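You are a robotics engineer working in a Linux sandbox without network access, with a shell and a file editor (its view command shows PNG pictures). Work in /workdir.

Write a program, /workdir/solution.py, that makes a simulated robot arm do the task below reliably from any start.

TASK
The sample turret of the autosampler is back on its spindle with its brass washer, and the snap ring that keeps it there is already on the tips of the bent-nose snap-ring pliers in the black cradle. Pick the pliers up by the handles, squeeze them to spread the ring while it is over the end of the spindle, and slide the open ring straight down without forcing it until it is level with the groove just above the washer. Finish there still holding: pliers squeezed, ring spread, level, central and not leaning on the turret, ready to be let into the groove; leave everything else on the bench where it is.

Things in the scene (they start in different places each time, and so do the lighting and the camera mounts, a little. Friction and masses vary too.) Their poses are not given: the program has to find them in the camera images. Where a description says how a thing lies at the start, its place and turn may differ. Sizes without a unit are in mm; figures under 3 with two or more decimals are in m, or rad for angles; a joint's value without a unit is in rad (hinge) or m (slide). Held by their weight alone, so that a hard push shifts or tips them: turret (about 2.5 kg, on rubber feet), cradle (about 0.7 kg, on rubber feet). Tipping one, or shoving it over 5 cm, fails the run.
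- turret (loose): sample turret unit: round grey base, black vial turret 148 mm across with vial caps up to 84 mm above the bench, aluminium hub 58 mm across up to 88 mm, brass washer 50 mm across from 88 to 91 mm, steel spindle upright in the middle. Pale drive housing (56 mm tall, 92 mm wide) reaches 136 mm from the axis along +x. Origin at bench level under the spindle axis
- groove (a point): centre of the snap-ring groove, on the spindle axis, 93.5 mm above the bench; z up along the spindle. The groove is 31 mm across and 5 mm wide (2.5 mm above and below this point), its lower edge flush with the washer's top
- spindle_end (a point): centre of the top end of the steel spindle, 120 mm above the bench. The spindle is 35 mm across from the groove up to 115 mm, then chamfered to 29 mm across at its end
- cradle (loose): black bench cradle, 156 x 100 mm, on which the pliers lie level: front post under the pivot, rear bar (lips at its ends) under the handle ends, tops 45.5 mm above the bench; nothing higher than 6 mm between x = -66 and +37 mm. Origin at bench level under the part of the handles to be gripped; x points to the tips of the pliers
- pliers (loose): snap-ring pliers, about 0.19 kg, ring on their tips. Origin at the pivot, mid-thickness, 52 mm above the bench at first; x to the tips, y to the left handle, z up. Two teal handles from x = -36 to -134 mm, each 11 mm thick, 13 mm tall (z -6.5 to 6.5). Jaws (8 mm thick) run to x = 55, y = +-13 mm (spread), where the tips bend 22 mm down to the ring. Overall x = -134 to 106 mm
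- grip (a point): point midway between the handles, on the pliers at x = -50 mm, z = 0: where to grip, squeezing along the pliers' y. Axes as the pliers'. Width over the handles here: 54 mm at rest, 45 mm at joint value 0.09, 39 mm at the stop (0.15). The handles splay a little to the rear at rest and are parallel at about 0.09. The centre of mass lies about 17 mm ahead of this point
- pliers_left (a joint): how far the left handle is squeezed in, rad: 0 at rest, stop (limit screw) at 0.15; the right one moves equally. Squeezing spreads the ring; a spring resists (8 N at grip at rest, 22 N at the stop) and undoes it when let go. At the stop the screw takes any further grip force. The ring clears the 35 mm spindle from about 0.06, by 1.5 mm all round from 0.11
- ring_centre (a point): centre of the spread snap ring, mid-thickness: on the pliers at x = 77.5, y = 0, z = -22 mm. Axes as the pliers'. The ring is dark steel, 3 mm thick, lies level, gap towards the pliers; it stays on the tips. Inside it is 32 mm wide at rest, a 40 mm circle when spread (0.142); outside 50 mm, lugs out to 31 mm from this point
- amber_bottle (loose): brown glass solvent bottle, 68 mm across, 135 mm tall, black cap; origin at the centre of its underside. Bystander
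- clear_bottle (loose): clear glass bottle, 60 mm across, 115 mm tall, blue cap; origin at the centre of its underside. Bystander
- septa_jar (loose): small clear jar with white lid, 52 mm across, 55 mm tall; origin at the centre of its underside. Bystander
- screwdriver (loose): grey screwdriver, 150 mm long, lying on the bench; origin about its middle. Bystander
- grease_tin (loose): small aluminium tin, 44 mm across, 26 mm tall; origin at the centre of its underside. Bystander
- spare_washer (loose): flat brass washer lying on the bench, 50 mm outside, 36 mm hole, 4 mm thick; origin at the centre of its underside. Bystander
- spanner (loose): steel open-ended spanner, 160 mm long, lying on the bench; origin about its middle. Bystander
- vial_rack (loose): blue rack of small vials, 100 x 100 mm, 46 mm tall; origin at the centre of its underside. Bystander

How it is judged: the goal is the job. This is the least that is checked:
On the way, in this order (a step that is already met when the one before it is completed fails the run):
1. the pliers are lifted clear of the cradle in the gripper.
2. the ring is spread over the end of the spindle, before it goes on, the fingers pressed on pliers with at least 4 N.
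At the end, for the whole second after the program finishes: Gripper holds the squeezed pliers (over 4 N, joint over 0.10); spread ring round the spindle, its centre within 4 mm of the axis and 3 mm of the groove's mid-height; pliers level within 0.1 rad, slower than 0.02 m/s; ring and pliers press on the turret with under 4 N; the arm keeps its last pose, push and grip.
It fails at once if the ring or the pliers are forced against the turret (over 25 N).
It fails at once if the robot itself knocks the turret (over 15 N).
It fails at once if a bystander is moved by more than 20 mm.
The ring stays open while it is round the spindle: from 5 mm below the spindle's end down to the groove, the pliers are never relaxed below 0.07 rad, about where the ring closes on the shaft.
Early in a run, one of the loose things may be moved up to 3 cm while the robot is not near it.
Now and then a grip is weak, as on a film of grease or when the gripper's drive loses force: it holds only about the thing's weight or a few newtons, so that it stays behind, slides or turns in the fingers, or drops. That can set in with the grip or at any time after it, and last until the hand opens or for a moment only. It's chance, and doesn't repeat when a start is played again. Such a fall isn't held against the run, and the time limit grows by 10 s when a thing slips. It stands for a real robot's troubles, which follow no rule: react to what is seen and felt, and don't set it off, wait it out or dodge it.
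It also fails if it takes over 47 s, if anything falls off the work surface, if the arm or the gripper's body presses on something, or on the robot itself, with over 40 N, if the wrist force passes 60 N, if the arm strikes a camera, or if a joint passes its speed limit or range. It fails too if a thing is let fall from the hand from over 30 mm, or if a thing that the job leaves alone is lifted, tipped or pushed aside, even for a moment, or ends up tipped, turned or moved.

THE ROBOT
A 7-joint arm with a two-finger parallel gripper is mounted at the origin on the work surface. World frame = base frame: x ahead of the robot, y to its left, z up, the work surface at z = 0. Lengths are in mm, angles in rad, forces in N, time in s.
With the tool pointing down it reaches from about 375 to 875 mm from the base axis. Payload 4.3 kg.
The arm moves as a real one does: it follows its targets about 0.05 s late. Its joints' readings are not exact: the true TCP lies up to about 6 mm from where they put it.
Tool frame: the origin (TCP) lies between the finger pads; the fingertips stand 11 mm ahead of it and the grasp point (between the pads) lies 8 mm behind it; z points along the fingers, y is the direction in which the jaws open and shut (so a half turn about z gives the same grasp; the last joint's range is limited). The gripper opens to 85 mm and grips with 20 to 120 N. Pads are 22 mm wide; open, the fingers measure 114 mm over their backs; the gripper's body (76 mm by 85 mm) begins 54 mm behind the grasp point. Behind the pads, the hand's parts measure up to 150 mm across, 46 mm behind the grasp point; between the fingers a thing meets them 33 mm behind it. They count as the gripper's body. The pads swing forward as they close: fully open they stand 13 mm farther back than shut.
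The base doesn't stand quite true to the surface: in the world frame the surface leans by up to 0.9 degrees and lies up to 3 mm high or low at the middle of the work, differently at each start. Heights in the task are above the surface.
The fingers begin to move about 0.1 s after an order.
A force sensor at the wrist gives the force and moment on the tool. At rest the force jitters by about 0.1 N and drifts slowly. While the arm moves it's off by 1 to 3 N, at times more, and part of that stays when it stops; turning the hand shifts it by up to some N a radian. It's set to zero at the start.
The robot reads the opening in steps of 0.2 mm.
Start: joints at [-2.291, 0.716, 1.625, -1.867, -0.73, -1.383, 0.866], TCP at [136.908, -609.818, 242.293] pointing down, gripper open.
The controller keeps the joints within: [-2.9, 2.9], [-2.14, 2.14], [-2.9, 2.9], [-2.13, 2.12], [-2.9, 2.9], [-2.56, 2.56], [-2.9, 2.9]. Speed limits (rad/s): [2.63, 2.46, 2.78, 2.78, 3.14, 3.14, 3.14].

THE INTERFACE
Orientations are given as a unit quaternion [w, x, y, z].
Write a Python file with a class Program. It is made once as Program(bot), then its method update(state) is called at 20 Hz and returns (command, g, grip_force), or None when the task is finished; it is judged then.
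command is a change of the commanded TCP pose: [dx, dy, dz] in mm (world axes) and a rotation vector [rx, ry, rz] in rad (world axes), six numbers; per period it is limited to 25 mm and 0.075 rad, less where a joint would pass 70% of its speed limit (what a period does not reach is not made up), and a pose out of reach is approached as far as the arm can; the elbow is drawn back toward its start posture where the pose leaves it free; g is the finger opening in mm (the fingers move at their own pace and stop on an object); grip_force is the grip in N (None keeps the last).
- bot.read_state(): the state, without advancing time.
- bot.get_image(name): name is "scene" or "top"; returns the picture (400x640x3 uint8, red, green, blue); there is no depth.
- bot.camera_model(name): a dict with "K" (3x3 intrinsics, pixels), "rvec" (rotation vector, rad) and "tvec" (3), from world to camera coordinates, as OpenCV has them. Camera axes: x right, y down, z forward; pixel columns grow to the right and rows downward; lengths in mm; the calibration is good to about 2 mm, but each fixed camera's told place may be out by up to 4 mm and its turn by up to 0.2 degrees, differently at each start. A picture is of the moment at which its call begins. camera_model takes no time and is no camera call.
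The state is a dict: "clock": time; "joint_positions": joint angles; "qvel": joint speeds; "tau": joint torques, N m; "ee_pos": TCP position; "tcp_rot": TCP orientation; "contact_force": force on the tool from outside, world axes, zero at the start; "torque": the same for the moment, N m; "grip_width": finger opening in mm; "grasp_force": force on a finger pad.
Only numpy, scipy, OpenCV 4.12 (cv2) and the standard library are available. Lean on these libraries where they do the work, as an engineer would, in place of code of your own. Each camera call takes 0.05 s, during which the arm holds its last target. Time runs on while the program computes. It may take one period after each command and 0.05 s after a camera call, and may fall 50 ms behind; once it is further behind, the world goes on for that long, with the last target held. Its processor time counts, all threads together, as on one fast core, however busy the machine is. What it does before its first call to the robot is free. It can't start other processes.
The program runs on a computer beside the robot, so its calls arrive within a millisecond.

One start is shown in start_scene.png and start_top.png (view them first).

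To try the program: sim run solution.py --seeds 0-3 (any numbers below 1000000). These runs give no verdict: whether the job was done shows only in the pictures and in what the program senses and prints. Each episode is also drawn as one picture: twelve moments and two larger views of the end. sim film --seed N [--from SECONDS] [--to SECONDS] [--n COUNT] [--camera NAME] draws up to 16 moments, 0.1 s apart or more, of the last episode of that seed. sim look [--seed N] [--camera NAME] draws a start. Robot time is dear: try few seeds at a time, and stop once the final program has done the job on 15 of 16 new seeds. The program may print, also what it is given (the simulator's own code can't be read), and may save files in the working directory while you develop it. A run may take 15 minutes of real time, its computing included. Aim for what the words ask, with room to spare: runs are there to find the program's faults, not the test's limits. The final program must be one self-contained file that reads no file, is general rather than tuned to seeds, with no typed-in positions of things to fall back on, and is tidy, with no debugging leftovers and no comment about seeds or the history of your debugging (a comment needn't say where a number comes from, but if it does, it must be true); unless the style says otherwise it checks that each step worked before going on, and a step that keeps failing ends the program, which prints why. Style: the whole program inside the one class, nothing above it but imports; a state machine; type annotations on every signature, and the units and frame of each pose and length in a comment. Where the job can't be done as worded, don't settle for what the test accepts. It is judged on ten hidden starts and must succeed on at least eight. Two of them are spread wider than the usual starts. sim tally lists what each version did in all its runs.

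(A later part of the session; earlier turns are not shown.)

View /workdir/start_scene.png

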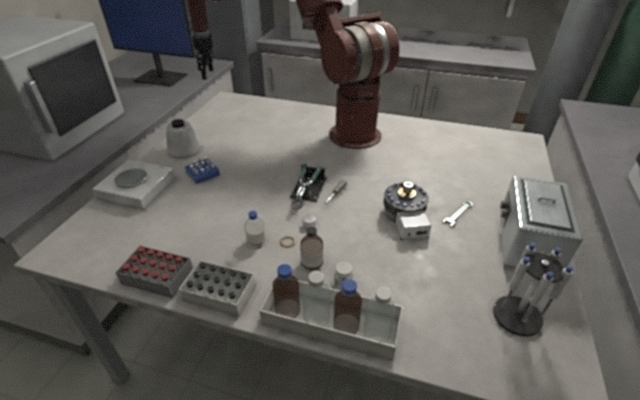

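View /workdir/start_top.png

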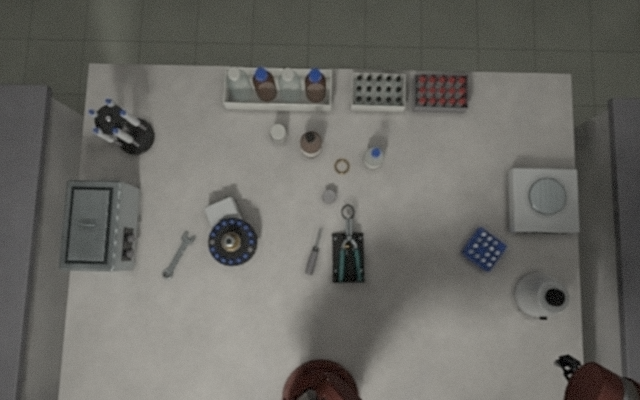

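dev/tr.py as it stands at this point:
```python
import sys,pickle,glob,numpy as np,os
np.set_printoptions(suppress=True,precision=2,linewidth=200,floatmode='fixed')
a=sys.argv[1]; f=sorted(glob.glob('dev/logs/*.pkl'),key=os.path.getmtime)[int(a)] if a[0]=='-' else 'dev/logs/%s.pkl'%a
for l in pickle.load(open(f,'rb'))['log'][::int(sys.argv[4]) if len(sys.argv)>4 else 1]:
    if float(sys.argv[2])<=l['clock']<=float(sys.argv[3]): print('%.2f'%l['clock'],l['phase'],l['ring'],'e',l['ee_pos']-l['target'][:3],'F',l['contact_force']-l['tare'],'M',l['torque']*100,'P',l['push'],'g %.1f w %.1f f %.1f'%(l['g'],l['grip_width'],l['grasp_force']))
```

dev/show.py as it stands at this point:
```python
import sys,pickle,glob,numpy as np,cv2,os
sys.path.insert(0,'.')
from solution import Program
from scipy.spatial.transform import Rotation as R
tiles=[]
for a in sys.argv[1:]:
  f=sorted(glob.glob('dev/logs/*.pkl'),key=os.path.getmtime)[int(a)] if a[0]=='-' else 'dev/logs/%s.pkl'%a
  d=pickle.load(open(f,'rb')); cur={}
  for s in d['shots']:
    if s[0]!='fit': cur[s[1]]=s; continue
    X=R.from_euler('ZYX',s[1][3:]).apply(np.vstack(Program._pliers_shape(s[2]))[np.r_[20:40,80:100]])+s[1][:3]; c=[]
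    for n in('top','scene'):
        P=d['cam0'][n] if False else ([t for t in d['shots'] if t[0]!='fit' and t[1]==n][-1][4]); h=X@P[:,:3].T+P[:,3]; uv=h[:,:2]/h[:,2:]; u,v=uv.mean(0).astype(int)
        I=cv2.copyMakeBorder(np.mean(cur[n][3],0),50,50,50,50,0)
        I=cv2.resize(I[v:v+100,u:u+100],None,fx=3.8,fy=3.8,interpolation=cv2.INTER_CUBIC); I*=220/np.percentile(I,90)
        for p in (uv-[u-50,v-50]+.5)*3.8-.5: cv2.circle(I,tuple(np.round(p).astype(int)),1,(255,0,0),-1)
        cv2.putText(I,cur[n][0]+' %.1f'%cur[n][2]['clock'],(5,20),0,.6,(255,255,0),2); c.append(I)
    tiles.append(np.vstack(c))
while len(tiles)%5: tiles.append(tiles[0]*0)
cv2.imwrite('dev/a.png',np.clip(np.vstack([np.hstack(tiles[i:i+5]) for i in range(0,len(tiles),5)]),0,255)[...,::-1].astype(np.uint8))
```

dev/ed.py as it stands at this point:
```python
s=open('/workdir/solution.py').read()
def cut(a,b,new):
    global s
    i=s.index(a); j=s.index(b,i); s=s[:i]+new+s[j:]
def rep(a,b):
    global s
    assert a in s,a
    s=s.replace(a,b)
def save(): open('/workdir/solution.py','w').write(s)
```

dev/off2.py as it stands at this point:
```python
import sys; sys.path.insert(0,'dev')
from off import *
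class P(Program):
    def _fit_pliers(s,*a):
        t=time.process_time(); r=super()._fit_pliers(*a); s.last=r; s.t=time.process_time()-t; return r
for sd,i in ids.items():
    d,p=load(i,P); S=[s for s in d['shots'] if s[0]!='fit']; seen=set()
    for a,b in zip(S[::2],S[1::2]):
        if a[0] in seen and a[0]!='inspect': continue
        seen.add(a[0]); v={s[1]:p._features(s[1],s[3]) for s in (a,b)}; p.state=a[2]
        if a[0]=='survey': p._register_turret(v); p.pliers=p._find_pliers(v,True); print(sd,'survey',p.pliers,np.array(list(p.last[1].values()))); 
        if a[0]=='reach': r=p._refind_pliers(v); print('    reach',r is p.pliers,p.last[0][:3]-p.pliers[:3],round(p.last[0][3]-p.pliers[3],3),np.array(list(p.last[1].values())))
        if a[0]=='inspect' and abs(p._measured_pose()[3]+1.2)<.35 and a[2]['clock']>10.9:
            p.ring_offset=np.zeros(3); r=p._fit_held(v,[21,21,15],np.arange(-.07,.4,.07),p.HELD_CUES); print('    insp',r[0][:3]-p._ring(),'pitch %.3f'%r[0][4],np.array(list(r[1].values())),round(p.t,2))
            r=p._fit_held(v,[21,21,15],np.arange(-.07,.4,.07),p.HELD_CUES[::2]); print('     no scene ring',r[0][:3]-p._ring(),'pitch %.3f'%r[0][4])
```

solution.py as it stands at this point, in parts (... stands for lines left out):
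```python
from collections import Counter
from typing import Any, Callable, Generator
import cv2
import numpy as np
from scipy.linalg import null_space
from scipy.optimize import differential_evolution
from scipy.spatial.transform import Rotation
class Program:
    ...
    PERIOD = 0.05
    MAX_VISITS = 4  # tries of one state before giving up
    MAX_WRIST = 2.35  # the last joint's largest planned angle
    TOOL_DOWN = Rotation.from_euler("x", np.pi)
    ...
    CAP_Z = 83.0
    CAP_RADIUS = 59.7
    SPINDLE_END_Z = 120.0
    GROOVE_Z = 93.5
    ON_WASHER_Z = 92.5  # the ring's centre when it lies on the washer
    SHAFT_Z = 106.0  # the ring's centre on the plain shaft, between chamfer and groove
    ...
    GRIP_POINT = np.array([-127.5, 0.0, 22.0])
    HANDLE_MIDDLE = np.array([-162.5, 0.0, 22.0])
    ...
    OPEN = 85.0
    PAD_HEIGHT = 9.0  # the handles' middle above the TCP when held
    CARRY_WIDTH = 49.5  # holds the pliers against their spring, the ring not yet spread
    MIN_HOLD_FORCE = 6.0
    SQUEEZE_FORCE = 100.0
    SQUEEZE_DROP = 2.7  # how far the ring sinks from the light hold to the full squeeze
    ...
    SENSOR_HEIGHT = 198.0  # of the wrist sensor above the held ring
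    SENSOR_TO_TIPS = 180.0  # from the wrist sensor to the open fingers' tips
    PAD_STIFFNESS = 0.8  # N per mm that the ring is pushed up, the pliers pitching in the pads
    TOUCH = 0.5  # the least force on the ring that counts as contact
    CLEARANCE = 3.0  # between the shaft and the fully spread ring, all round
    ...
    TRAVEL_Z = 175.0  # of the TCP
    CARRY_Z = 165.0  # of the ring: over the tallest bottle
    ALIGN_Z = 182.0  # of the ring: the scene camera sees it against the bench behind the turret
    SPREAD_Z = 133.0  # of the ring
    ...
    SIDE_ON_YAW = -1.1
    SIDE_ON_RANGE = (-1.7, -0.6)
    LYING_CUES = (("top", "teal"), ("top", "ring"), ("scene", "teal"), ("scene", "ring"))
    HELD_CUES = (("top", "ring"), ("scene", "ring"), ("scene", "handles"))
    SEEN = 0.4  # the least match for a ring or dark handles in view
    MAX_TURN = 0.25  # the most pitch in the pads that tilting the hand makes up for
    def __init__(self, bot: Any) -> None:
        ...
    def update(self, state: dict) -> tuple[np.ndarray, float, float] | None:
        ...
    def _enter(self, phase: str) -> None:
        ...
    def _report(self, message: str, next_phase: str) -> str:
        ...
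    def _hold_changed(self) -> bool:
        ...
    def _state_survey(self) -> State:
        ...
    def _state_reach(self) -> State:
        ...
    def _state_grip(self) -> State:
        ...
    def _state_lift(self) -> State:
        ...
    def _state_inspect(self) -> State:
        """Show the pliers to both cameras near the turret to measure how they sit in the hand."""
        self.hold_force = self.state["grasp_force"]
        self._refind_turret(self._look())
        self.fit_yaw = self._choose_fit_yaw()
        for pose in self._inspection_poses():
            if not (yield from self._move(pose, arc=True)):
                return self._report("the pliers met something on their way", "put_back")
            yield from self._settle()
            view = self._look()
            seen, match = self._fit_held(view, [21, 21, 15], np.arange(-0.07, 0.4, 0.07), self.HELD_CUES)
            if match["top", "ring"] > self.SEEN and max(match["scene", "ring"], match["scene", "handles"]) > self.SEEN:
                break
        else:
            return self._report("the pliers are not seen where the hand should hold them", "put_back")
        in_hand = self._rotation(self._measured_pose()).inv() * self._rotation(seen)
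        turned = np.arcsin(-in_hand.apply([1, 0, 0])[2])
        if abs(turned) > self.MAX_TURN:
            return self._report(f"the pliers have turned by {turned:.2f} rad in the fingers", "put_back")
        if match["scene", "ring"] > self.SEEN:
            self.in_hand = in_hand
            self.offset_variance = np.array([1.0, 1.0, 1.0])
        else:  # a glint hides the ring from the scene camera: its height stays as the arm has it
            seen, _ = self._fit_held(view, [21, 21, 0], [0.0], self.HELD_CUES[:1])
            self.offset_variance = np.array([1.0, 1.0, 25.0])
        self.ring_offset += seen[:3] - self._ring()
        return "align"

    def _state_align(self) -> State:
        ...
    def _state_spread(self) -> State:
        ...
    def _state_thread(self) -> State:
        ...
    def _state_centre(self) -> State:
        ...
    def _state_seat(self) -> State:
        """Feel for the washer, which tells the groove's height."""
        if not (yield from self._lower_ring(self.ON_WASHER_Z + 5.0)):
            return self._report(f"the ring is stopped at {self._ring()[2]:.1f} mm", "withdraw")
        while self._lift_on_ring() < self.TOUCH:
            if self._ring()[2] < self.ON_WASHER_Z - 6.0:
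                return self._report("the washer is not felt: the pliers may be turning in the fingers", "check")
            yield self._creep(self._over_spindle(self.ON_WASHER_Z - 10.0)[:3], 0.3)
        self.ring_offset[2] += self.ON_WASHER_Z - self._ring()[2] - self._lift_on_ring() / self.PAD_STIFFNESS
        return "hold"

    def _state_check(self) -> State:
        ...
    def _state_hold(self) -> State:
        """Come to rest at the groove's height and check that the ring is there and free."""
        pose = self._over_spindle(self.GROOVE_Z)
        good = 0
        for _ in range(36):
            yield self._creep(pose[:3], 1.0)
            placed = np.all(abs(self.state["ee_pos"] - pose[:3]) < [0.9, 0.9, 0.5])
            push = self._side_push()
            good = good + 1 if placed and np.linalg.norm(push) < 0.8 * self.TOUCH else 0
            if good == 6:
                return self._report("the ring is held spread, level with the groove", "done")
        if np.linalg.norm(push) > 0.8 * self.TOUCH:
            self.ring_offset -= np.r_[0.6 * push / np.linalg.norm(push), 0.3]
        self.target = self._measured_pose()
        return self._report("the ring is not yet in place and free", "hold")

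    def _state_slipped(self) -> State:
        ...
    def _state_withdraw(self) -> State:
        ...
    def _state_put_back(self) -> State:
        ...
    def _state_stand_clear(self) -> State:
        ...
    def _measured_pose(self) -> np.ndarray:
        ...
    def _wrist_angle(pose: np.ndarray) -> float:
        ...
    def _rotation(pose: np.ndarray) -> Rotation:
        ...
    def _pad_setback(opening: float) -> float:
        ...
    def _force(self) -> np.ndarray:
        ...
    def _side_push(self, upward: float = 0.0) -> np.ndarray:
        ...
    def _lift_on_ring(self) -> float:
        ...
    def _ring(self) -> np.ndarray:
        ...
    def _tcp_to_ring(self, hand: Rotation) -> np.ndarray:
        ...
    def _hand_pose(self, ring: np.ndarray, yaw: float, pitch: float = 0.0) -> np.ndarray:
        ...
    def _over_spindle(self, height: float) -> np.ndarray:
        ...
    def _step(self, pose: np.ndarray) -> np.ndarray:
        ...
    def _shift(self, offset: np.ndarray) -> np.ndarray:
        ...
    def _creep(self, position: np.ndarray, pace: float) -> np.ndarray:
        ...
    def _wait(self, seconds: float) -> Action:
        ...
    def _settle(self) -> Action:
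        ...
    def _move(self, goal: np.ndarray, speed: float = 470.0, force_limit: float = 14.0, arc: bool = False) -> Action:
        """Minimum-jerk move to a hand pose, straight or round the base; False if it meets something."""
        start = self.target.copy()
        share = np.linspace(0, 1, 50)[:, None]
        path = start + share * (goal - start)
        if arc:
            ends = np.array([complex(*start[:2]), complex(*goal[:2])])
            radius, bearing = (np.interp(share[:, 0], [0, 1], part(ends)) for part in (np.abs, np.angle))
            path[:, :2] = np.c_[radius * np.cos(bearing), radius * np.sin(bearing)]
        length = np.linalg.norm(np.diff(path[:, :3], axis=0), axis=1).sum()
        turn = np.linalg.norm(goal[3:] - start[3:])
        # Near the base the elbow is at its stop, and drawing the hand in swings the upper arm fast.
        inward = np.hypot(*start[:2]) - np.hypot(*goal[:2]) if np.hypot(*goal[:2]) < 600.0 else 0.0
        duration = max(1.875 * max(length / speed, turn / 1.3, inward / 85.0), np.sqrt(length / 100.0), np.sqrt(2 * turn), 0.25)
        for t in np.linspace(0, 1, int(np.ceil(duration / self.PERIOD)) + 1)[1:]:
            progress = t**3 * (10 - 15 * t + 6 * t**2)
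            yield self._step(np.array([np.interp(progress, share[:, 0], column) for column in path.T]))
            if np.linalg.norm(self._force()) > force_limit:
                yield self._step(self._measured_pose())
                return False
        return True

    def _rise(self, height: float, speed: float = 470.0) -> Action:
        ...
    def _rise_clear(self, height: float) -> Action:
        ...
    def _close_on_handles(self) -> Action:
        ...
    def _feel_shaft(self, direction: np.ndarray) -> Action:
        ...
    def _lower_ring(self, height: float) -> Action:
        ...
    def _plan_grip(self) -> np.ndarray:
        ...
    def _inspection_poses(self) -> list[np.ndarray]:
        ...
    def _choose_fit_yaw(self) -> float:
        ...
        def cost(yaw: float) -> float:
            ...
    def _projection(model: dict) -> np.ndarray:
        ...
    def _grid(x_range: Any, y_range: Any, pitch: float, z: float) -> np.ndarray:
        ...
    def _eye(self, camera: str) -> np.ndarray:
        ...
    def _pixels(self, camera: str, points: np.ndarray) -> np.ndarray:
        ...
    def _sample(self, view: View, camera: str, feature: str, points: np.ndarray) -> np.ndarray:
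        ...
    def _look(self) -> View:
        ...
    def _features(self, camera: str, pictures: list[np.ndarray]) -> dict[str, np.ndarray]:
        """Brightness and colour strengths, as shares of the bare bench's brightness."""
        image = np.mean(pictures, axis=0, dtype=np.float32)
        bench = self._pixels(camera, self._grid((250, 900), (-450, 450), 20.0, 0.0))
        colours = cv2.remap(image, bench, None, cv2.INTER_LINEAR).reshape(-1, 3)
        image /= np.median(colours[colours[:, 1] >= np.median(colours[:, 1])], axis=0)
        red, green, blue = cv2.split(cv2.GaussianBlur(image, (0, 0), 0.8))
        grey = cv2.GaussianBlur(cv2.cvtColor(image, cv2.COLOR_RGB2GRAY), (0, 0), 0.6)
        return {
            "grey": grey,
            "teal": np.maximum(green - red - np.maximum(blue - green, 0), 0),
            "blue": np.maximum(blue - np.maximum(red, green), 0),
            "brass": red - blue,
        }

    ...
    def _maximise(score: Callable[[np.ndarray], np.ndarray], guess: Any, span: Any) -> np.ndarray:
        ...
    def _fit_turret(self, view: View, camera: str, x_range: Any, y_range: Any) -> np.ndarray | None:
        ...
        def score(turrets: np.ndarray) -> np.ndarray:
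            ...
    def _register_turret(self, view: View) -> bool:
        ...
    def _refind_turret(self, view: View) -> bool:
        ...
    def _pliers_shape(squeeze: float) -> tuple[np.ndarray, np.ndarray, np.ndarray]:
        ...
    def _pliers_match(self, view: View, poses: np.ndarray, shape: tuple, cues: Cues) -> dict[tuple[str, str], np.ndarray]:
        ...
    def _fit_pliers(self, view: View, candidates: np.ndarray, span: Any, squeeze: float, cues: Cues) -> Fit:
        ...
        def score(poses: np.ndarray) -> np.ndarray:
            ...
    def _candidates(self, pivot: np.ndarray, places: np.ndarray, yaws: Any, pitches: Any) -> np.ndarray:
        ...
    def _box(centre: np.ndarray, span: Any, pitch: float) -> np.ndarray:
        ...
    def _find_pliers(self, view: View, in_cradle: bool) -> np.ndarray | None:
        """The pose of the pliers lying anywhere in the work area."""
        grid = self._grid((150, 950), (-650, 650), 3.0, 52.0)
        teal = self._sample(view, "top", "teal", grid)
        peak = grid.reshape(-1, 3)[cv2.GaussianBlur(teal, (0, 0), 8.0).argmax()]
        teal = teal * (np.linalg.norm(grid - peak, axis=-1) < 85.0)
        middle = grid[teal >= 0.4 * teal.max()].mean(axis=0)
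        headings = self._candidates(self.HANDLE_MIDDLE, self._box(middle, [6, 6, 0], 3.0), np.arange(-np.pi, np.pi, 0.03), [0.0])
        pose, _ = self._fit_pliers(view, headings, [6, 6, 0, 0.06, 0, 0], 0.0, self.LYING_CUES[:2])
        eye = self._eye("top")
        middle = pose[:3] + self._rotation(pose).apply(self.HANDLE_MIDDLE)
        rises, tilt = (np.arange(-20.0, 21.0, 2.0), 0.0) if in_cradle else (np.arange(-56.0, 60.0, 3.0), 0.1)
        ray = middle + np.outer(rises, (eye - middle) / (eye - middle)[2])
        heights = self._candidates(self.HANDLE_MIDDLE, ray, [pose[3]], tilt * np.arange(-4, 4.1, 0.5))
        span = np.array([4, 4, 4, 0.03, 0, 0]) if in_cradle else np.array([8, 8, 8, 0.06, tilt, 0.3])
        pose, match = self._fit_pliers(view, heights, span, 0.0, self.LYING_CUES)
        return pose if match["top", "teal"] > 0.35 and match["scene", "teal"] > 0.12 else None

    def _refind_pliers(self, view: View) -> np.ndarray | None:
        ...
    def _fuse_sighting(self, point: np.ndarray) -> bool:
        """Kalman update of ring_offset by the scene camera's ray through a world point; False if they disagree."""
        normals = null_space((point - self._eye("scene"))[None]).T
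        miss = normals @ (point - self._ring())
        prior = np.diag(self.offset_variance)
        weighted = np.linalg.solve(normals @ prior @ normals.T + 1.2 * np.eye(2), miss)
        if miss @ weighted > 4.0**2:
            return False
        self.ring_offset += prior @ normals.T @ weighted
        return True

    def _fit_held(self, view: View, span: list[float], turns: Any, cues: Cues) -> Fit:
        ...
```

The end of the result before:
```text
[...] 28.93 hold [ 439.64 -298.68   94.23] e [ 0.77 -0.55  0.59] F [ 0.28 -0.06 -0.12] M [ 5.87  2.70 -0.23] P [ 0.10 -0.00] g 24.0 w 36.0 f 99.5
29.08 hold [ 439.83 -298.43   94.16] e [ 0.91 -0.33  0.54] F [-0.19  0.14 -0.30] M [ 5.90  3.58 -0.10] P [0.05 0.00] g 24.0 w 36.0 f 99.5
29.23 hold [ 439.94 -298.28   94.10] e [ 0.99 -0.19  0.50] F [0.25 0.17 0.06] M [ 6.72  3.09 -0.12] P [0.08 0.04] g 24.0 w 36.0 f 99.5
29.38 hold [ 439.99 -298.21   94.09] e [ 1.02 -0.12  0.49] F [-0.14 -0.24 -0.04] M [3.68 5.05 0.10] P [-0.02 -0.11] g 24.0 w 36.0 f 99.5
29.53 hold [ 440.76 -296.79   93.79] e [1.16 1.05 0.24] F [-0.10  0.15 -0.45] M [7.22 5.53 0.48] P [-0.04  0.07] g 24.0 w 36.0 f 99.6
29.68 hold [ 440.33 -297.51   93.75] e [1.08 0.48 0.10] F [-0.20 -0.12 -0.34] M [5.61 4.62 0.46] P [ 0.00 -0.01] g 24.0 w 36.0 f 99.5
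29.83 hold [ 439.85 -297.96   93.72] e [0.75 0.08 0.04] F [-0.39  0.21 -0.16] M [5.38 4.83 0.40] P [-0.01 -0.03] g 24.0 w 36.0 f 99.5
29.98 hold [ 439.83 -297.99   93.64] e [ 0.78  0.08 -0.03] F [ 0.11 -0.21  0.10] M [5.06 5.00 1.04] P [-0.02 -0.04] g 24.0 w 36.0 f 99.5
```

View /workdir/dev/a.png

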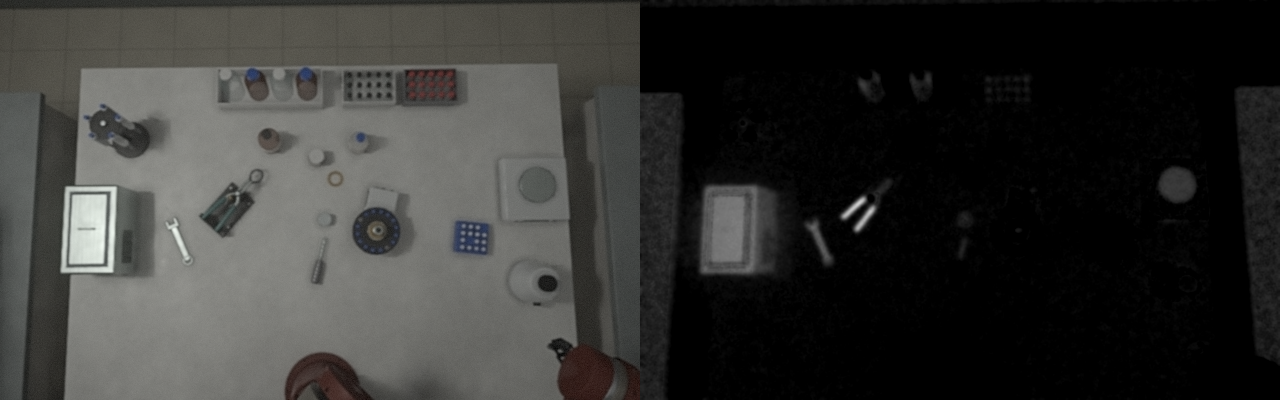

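```bash
cd /workdir; python3 dev/tr.py 223062_2200 16.4 28.6 5 | cut -c1-190; python3 dev/show.py 223062_2200 223062_2207
python3 - <<'E'
import sys; sys.path.insert(0,'dev')
from ed import *
rep('''"teal": np.maximum(green - red - np.maximum(blue - green, 0), 0),''','''"teal": np.maximum(green - red - np.maximum(blue - green, 0), 0) * (0.65 / np.maximum(grey, 0.65)) ** 2,''')
rep('''        peak = grid.reshape(-1, 3)[cv2.GaussianBlur(teal, (0, 0), 8.0).argmax()]
''','''        stripes = cv2.morphologyEx(teal, cv2.MORPH_TOPHAT, np.ones((9, 9), np.uint8))
        peak = grid.reshape(-1, 3)[cv2.GaussianBlur(stripes**2, (0, 0), 9.0).argmax()]
''')
rep("1.2 * np.eye(2)","2.5 * np.eye(2)"); rep("np.array([1.0, 1.0, 1.0])","np.array([1.0, 1.0, 3.0])")
rep("self.ON_WASHER_Z - 6.0","self.ON_WASHER_Z - 9.0"); rep("self.ON_WASHER_Z - 10.0","self.ON_WASHER_Z - 12.0")
rep("inward = np.hypot(*start[:2]) - np.hypot(*goal[:2]) if np.hypot(*goal[:2]) < 600.0 else 0.0","inward = np.hypot(*start[:2]) - np.hypot(*goal[:2]) + 0.4 * (start[2] - goal[2])\n        inward *= np.hypot(*goal[:2]) < 600.0")
rep('''        good = 0
''','''        tolerance = np.array([0.9, 0.9, 0.5]) * (1.0 if self.visits["hold"] == 1 else 1.6)  # the joints stick
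        good = 0
''')
rep("< [0.9, 0.9, 0.5])\n            push","< tolerance)\n            push")
save()
E
cp dev/a.png dev/b.png; python3 dev/off2.py | grep -e survey -e reach
```

View /workdir/dev/b.png

```text
16.85 spread [ 592.49 -331.80  181.88] e [-0.45 -1.53  6.27] F [-0.05 -0.00  0.81] M [ 2.79 -2.19  0.83] P [-0.00  0.07] g 49.5 w 49.6 f 11.6
17.10 spread [ 595.47 -332.33  166.51] e [ 2.23 -1.55 10.59] F [ 0.57  0.14 -0.48] M [ 1.29 -3.30 -0.46] P [ 0.05 -0.01] g 49.5 w 49.6 f 11.6
17.35 spread [ 593.31 -330.54  141.72] e [-0.85  0.29  4.41] F [ 0.52  0.45 -0.84] M [ 0.30 -2.00  1.34] P [-0.01 -0.06] g 49.5 w 49.6 f 11.6
17.60 spread [ 594.37 -330.85  133.06] e [0.08 0.08 0.09] F [ 0.10 -0.37 -0.40] M [ 1.66 -1.99  0.00] P [-0.01  0.01] g 49.5 w 49.6 f 11.6
17.85 spread [ 594.35 -330.90  133.02] e [0.09 0.05 0.02] F [ 0.10 -0.35  0.05] M [ 2.31 -2.21 -0.46] P [-0.00  0.04] g 42.7 w 48.0 f 13.1
18.10 spread [ 594.37 -330.88  133.02] e [0.11 0.06 0.02] F [ 0.03 -0.05  0.02] M [ 2.50 -2.38 -0.10] P [0.01 0.05] g 34.2 w 39.9 f 27.5
18.35 spread [ 594.39 -330.87  133.02] e [0.12 0.07 0.02] F [ 0.00 -0.36 -0.10] M [ 2.25 -2.75 -0.20] P [0.02 0.04] g 25.7 w 36.4 f 99.9
18.60 spread [ 594.40 -331.02  130.62] e [ 0.13 -0.07  0.24] F [-0.22 -0.45  0.10] M [ 2.11 -2.08 -0.38] P [-0.01  0.03] g 24.0 w 36.4 f 99.9
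18.85 thread [ 594.47 -331.06  130.81] e [ 0.20 -0.11  0.97] F [0.44 0.00 0.08] M [ 1.37 -1.24 -0.16] P [-0.02 -0.07] g 24.0 w 36.4 f 99.9
19.10 thread [ 594.54 -331.72  130.31] e [ 0.27 -0.72  2.60] F [-0.36  0.20  0.56] M [ 2.44 -2.50 -0.11] P [ 0.04 -0.01] g 24.0 w 36.4 f 99.9
19.35 thread [ 593.72 -332.23  126.41] e [-0.33 -1.14  1.45] F [0.43 0.66 0.01] M [ 0.80 -1.51  1.31] P [-0.01 -0.09] g 24.0 w 36.4 f 99.9
19.60 thread [ 594.22 -330.86  123.18] e [-0.04  0.09  0.90] F [ 0.08  0.42 -0.24] M [ 1.90 -2.16  1.28] P [ 0.02 -0.04] g 24.0 w 36.4 f 99.9
19.85 thread [ 594.16 -331.06  120.81] e [-0.07 -0.09  0.98] F [ 0.26  0.34 -0.31] M [ 1.77 -0.98  0.26] P [-0.04 -0.05] g 24.0 w 36.4 f 99.9
20.10 thread [ 594.15 -331.01  118.21] e [-0.09 -0.04  0.91] F [-0.22  0.79  0.04] M [ 1.73 -2.57  1.12] P [ 0.04 -0.05] g 24.0 w 36.4 f 99.9
20.35 thread [ 594.15 -331.02  115.72] e [-0.09 -0.05  0.92] F [-0.25  0.42  0.34] M [ 2.21 -1.07  0.28] P [-0.03 -0.02] g 24.0 w 36.4 f 99.9
20.60 thread [ 594.15 -331.03  113.23] e [-0.08 -0.06  0.92] F [ 0.09  0.71 -0.51] M [-0.23 -1.49  1.80] P [-0.01 -0.15] g 24.0 w 36.4 f 99.9
20.85 thread [ 593.53 -333.26  110.73] e [-0.28 -0.68  0.93] F [ 0.08  1.34 -0.28] M [20.96 -7.30  8.66] P [0.28 0.92] g 24.0 w 36.4 f 99.9
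21.10 thread [ 593.99 -331.45  108.18] e [-0.24 -0.47  0.88] F [-0.34  0.50  0.40] M [ 3.07 -1.74 -0.49] P [0.00 0.02] g 24.0 w 36.4 f 99.9
21.35 centre [ 594.19 -330.83  105.89] e [-1.01  0.15 -0.37] F [-0.02  0.34  0.45] M [ 0.97 -1.57  0.38] P [-0.01 -0.09] g 24.0 w 36.4 f 99.9
21.60 centre [ 594.64 -329.32  104.67] e [-2.28  1.60 -1.31] F [-0.47 -0.31 -0.36] M [ 2.33 -1.68  0.42] P [-0.00 -0.02] g 24.0 w 36.4 f 99.9
21.85 centre [ 595.08 -330.55  104.66] e [ 1.47 -1.54 -0.28] F [-0.33  0.30  0.07] M [ 2.33  1.22 -0.98] P [-0.15 -0.02] g 24.0 w 36.4 f 100.0
22.10 centre [ 594.09 -329.94  105.47] e [ 1.07 -2.24 -0.12] F [ 0.15  0.50 -0.57] M [ 0.72 -1.27  1.47] P [-0.02 -0.10] g 24.0 w 36.4 f 100.0
22.35 centre [ 592.84 -327.23  105.68] e [-0.14  1.34  0.01] F [-0.16 -0.62  0.12] M [-11.13  -3.36  -1.44] P [ 0.08 -0.70] g 24.0 w 36.4 f 99.9
22.60 centre [ 592.88 -327.11  105.71] e [-0.39  1.49  0.03] F [-0.01 -0.93 -0.39] M [-14.68   4.12  -8.05] P [-0.29 -0.88] g 24.0 w 36.4 f 100.0
22.85 centre [ 592.83 -327.21  105.64] e [-0.51  1.35 -0.04] F [-0.07 -0.51 -0.22] M [-7.22  1.89 -4.36] P [-0.18 -0.50] g 24.0 w 36.4 f 100.0
23.10 centre [ 593.98 -327.65  105.76] e [1.09 2.04 0.07] F [-0.24  0.26 -0.00] M [ 1.64 -3.04 -0.52] P [ 0.07 -0.05] g 24.0 w 36.4 f 100.0
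23.35 centre [ 592.23 -330.13  105.45] e [ 0.13  1.09 -0.18] F [0.12 0.03 0.33] M [ 2.38 -2.82  0.09] P [ 0.06 -0.01] g 24.0 w 36.4 f 100.0
23.60 centre [ 591.37 -332.06  105.52] e [-0.14  0.60 -0.20] F [ 0.12  0.23 -0.38] M [ 1.75 -0.95  0.49] P [-0.04 -0.05] g 24.0 w 36.4 f 100.0
23.85 centre [ 591.53 -332.89  105.78] e [-0.19 -1.65  0.04] F [ 0.76  2.59 -0.44] M [45.39 -6.24 17.92] P [0.23 2.16] g 24.0 w 36.4 f 100.0
24.10 centre [ 591.27 -332.93  105.74] e [-0.22 -1.58  0.02] F [ 1.40  2.59 -0.58] M [ 44.58 -25.45  26.38] P [1.20 2.12] g 24.0 w 36.4 f 99.9
24.35 centre [ 592.77 -333.73  105.51] e [-0.49 -1.42 -0.25] F [ 0.33  0.41 -0.02] M [ 6.31 -3.09  3.85] P [0.07 0.18] g 24.0 w 36.4 f 100.0
24.60 centre [ 593.86 -331.41  105.49] e [-0.27 -0.39 -0.51] F [ 0.10 -0.10  0.15] M [ 3.28 -2.13  0.45] P [0.02 0.03] g 24.0 w 36.4 f 100.0
24.85 seat [ 593.92 -330.83  105.39] e [-0.23  0.16 -0.04] F [-0.23  0.54 -0.11] M [ 1.56 -1.90  0.42] P [ 0.01 -0.06] g 24.0 w 36.4 f 100.0
25.10 seat [ 593.53 -330.67  105.12] e [-0.40  0.44  2.19] F [-0.65  0.34 -0.01] M [ 2.79 -1.54  1.09] P [-0.01  0.01] g 24.0 w 36.4 f 100.0
25.35 seat [ 594.75 -332.03  103.35] e [ 0.71 -0.92  2.44] F [ 0.43 -0.60 -0.48] M [ 1.85 -3.43 -0.02] P [ 0.09 -0.04] g 24.0 w 36.4 f 100.0
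25.60 seat [ 593.97 -330.93   98.88] e [-0.23  0.05  0.85] F [0.31 0.35 0.30] M [ 0.85 -2.37  1.43] P [ 0.03 -0.09] g 24.0 w 36.4 f 100.1
25.85 seat [ 594.11 -331.05   97.15] e [-0.10 -0.07  0.56] F [-0.40  0.56  0.27] M [ 0.41 -2.26  2.01] P [ 0.03 -0.11] g 24.0 w 36.4 f 100.0
26.10 seat [ 594.16 -331.07   95.73] e [-0.07 -0.09  0.62] F [ 0.31  0.53 -0.33] M [ 0.94 -2.30  0.87] P [ 0.03 -0.09] g 24.0 w 36.4 f 100.0
26.35 seat [ 594.12 -331.02   94.10] e [-0.11 -0.05  0.52] F [-0.26  0.28  0.04] M [ 2.96 -1.92  0.28] P [0.01 0.01] g 24.0 w 36.4 f 100.0
26.60 seat [ 594.14 -331.03   92.64] e [-0.09 -0.06  0.55] F [0.14 0.15 0.19] M [ 1.97 -2.56 -0.26] P [ 0.04 -0.04] g 24.0 w 36.4 f 100.0
26.85 seat [ 594.14 -331.02   91.13] e [-0.10 -0.05  0.54] F [0.08 0.22 0.10] M [ 1.70 -3.25  0.81] P [ 0.08 -0.05] g 24.0 w 36.4 f 100.0
27.10 seat [ 594.14 -331.02   89.62] e [-0.10 -0.05  0.53] F [ 0.01  0.80 -0.26] M [ 0.92 -1.94  1.12] P [ 0.01 -0.09] g 24.0 w 36.4 f 100.0
27.35 seat [ 594.15 -331.02   88.13] e [-0.09 -0.05  0.54] F [ 0.31  0.77 -0.42] M [ 0.34 -0.85  0.89] P [-0.04 -0.12] g 24.0 w 36.4 f 100.1
27.60 hold [ 594.14 -331.03   91.49] e [-0.10 -0.06 -1.97] F [-0.11  0.60  0.78] M [ -3.74 -10.93   2.93] P [ 0.47 -0.32] g 24.0 w 36.4 f 100.2
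27.85 hold [ 593.92 -330.62   91.33] e [-0.36  0.31 -2.11] F [0.07 0.42 0.99] M [-13.56 -12.49   1.52] P [ 0.54 -0.82] g 24.0 w 36.4 f 100.1
28.10 hold [ 594.89 -329.53   92.92] e [ 0.40  1.30 -0.62] F [-0.08  0.00 -0.05] M [ 2.99 -1.86 -0.22] P [0.01 0.02] g 24.0 w 36.4 f 100.0
28.35 hold [ 594.34 -329.80   93.19] e [-0.13  1.04 -0.36] F [0.02 0.07 0.09] M [ 3.40 -1.71 -0.28] P [-0.00  0.04] g 24.0 w 36.4 f 100.0
28.60 hold [ 593.62 -330.81   93.16] e [-0.67  0.13 -0.38] F [ 0.36  0.31 -0.11] M [ 1.94 -1.20  0.40] P [-0.03 -0.04] g 24.0 w 36.4 f 100.0
1 survey [580.5  325.4   33.09  -0.17   0.     0.  ] [1.16 0.9  0.65 0.19]
    reach True [ 1.06 -3.43  0.  ] -0.014 [0.67 0.44]
0 survey [ 632.34 -231.74   28.37    0.04    0.      0.  ] [0.99 0.9  0.58 0.53]
    reach True [ 1.55 -2.31  0.  ] -0.012 [0.58 0.68]
2 survey [ 588.42 -343.37   26.08   -0.85    0.      0.  ] [1.06 1.07 0.65 0.38]
    reach True [-1.84  1.98  0.  ] -0.03 [0.68 0.47]
3 survey [559.77 220.27  36.09  -0.34   0.     0.  ] [0.99 1.08 0.83 0.76]
    reach True [-0.43 -1.07  0.  ] -0.015 [0.81 0.76]
4 survey [ 573.37 -316.18   32.13   -0.55    0.      0.  ] [0.89 1.03 0.3  0.47]
    reach True [ 1.55 -1.93  0.  ] 0.014 [0.34 0.72]
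5 survey [650.47 306.35  39.9   -0.36   0.     0.  ] [0.94 1.1  0.78 0.87]
    reach True [-0.59  0.8   0.  ] 0.001 [0.8  0.92]
6 survey [ 663.87 -242.46   27.84   -0.2     0.      0.  ] [0.76 0.58 0.49 0.78]
    reach True [-1.23 -0.38  0.  ] -0.008 [0.29 0.81]
7 survey [646.34 217.67  36.12  -0.02   0.     0.  ] [1.02 1.06 0.61 1.08]
    reach True [0.76 0.27 0.  ] -0.002 [0.64 1.11]
8 survey [ 679.79 -205.77   30.39   -0.27    0.      0.  ] [0.85 1.04 0.31 0.64]
    reach True [-0.4   1.08  0.  ] -0.01 [0.34 0.74]
9 survey [634.77 266.39  30.46   0.17   0.     0.  ] [0.91 1.02 0.74 0.85]
    reach True [ 0.16 -1.15  0.  ] -0.002 [0.73 0.89]
10 survey [ 692.77 -199.22   25.86    0.56    0.      0.  ] [0.87 1.01 0.5  0.71]
    reach True [ 0.04 -0.65  0.  ] -0.001 [0.48 0.73]
11 survey [ 521.46 -285.95   32.19   -0.8     0.      0.  ] [0.81 0.92 0.29 0.48]
    reach True [-0.48  1.03  0.  ] -0.027 [0.28 0.68]
12 survey [634.15 319.09  22.63  -0.1    0.     0.  ] [0.98 1.04 0.67 1.01]
    reach True [-0.42  0.8   0.  ] 0.0 [0.66 1.04]
13 survey [674.14 204.83  33.97  -0.75   0.     0.  ] [0.72 0.91 0.84 0.82]
14 survey [619.42 132.29  30.91   0.31   0.     0.  ] [1.07 1.04 0.54 0.82]
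    reach True [-0.28  0.18 -0.  ] 0.005 [0.55 0.83]
15 survey [ 622.2  -131.69   26.79    0.31    0.      0.  ] [0.72 0.76 0.75 0.79]
    reach True [-0.6   1.53 -0.  ] 0.004 [0.72 0.89]
16 survey [710.33 113.23  28.83  -0.06   0.     0.  ] [1.03 0.93 0.78 1.08]
    reach True [-0.07 -0.26  0.  ] 0.0 [0.78 1.09]
```

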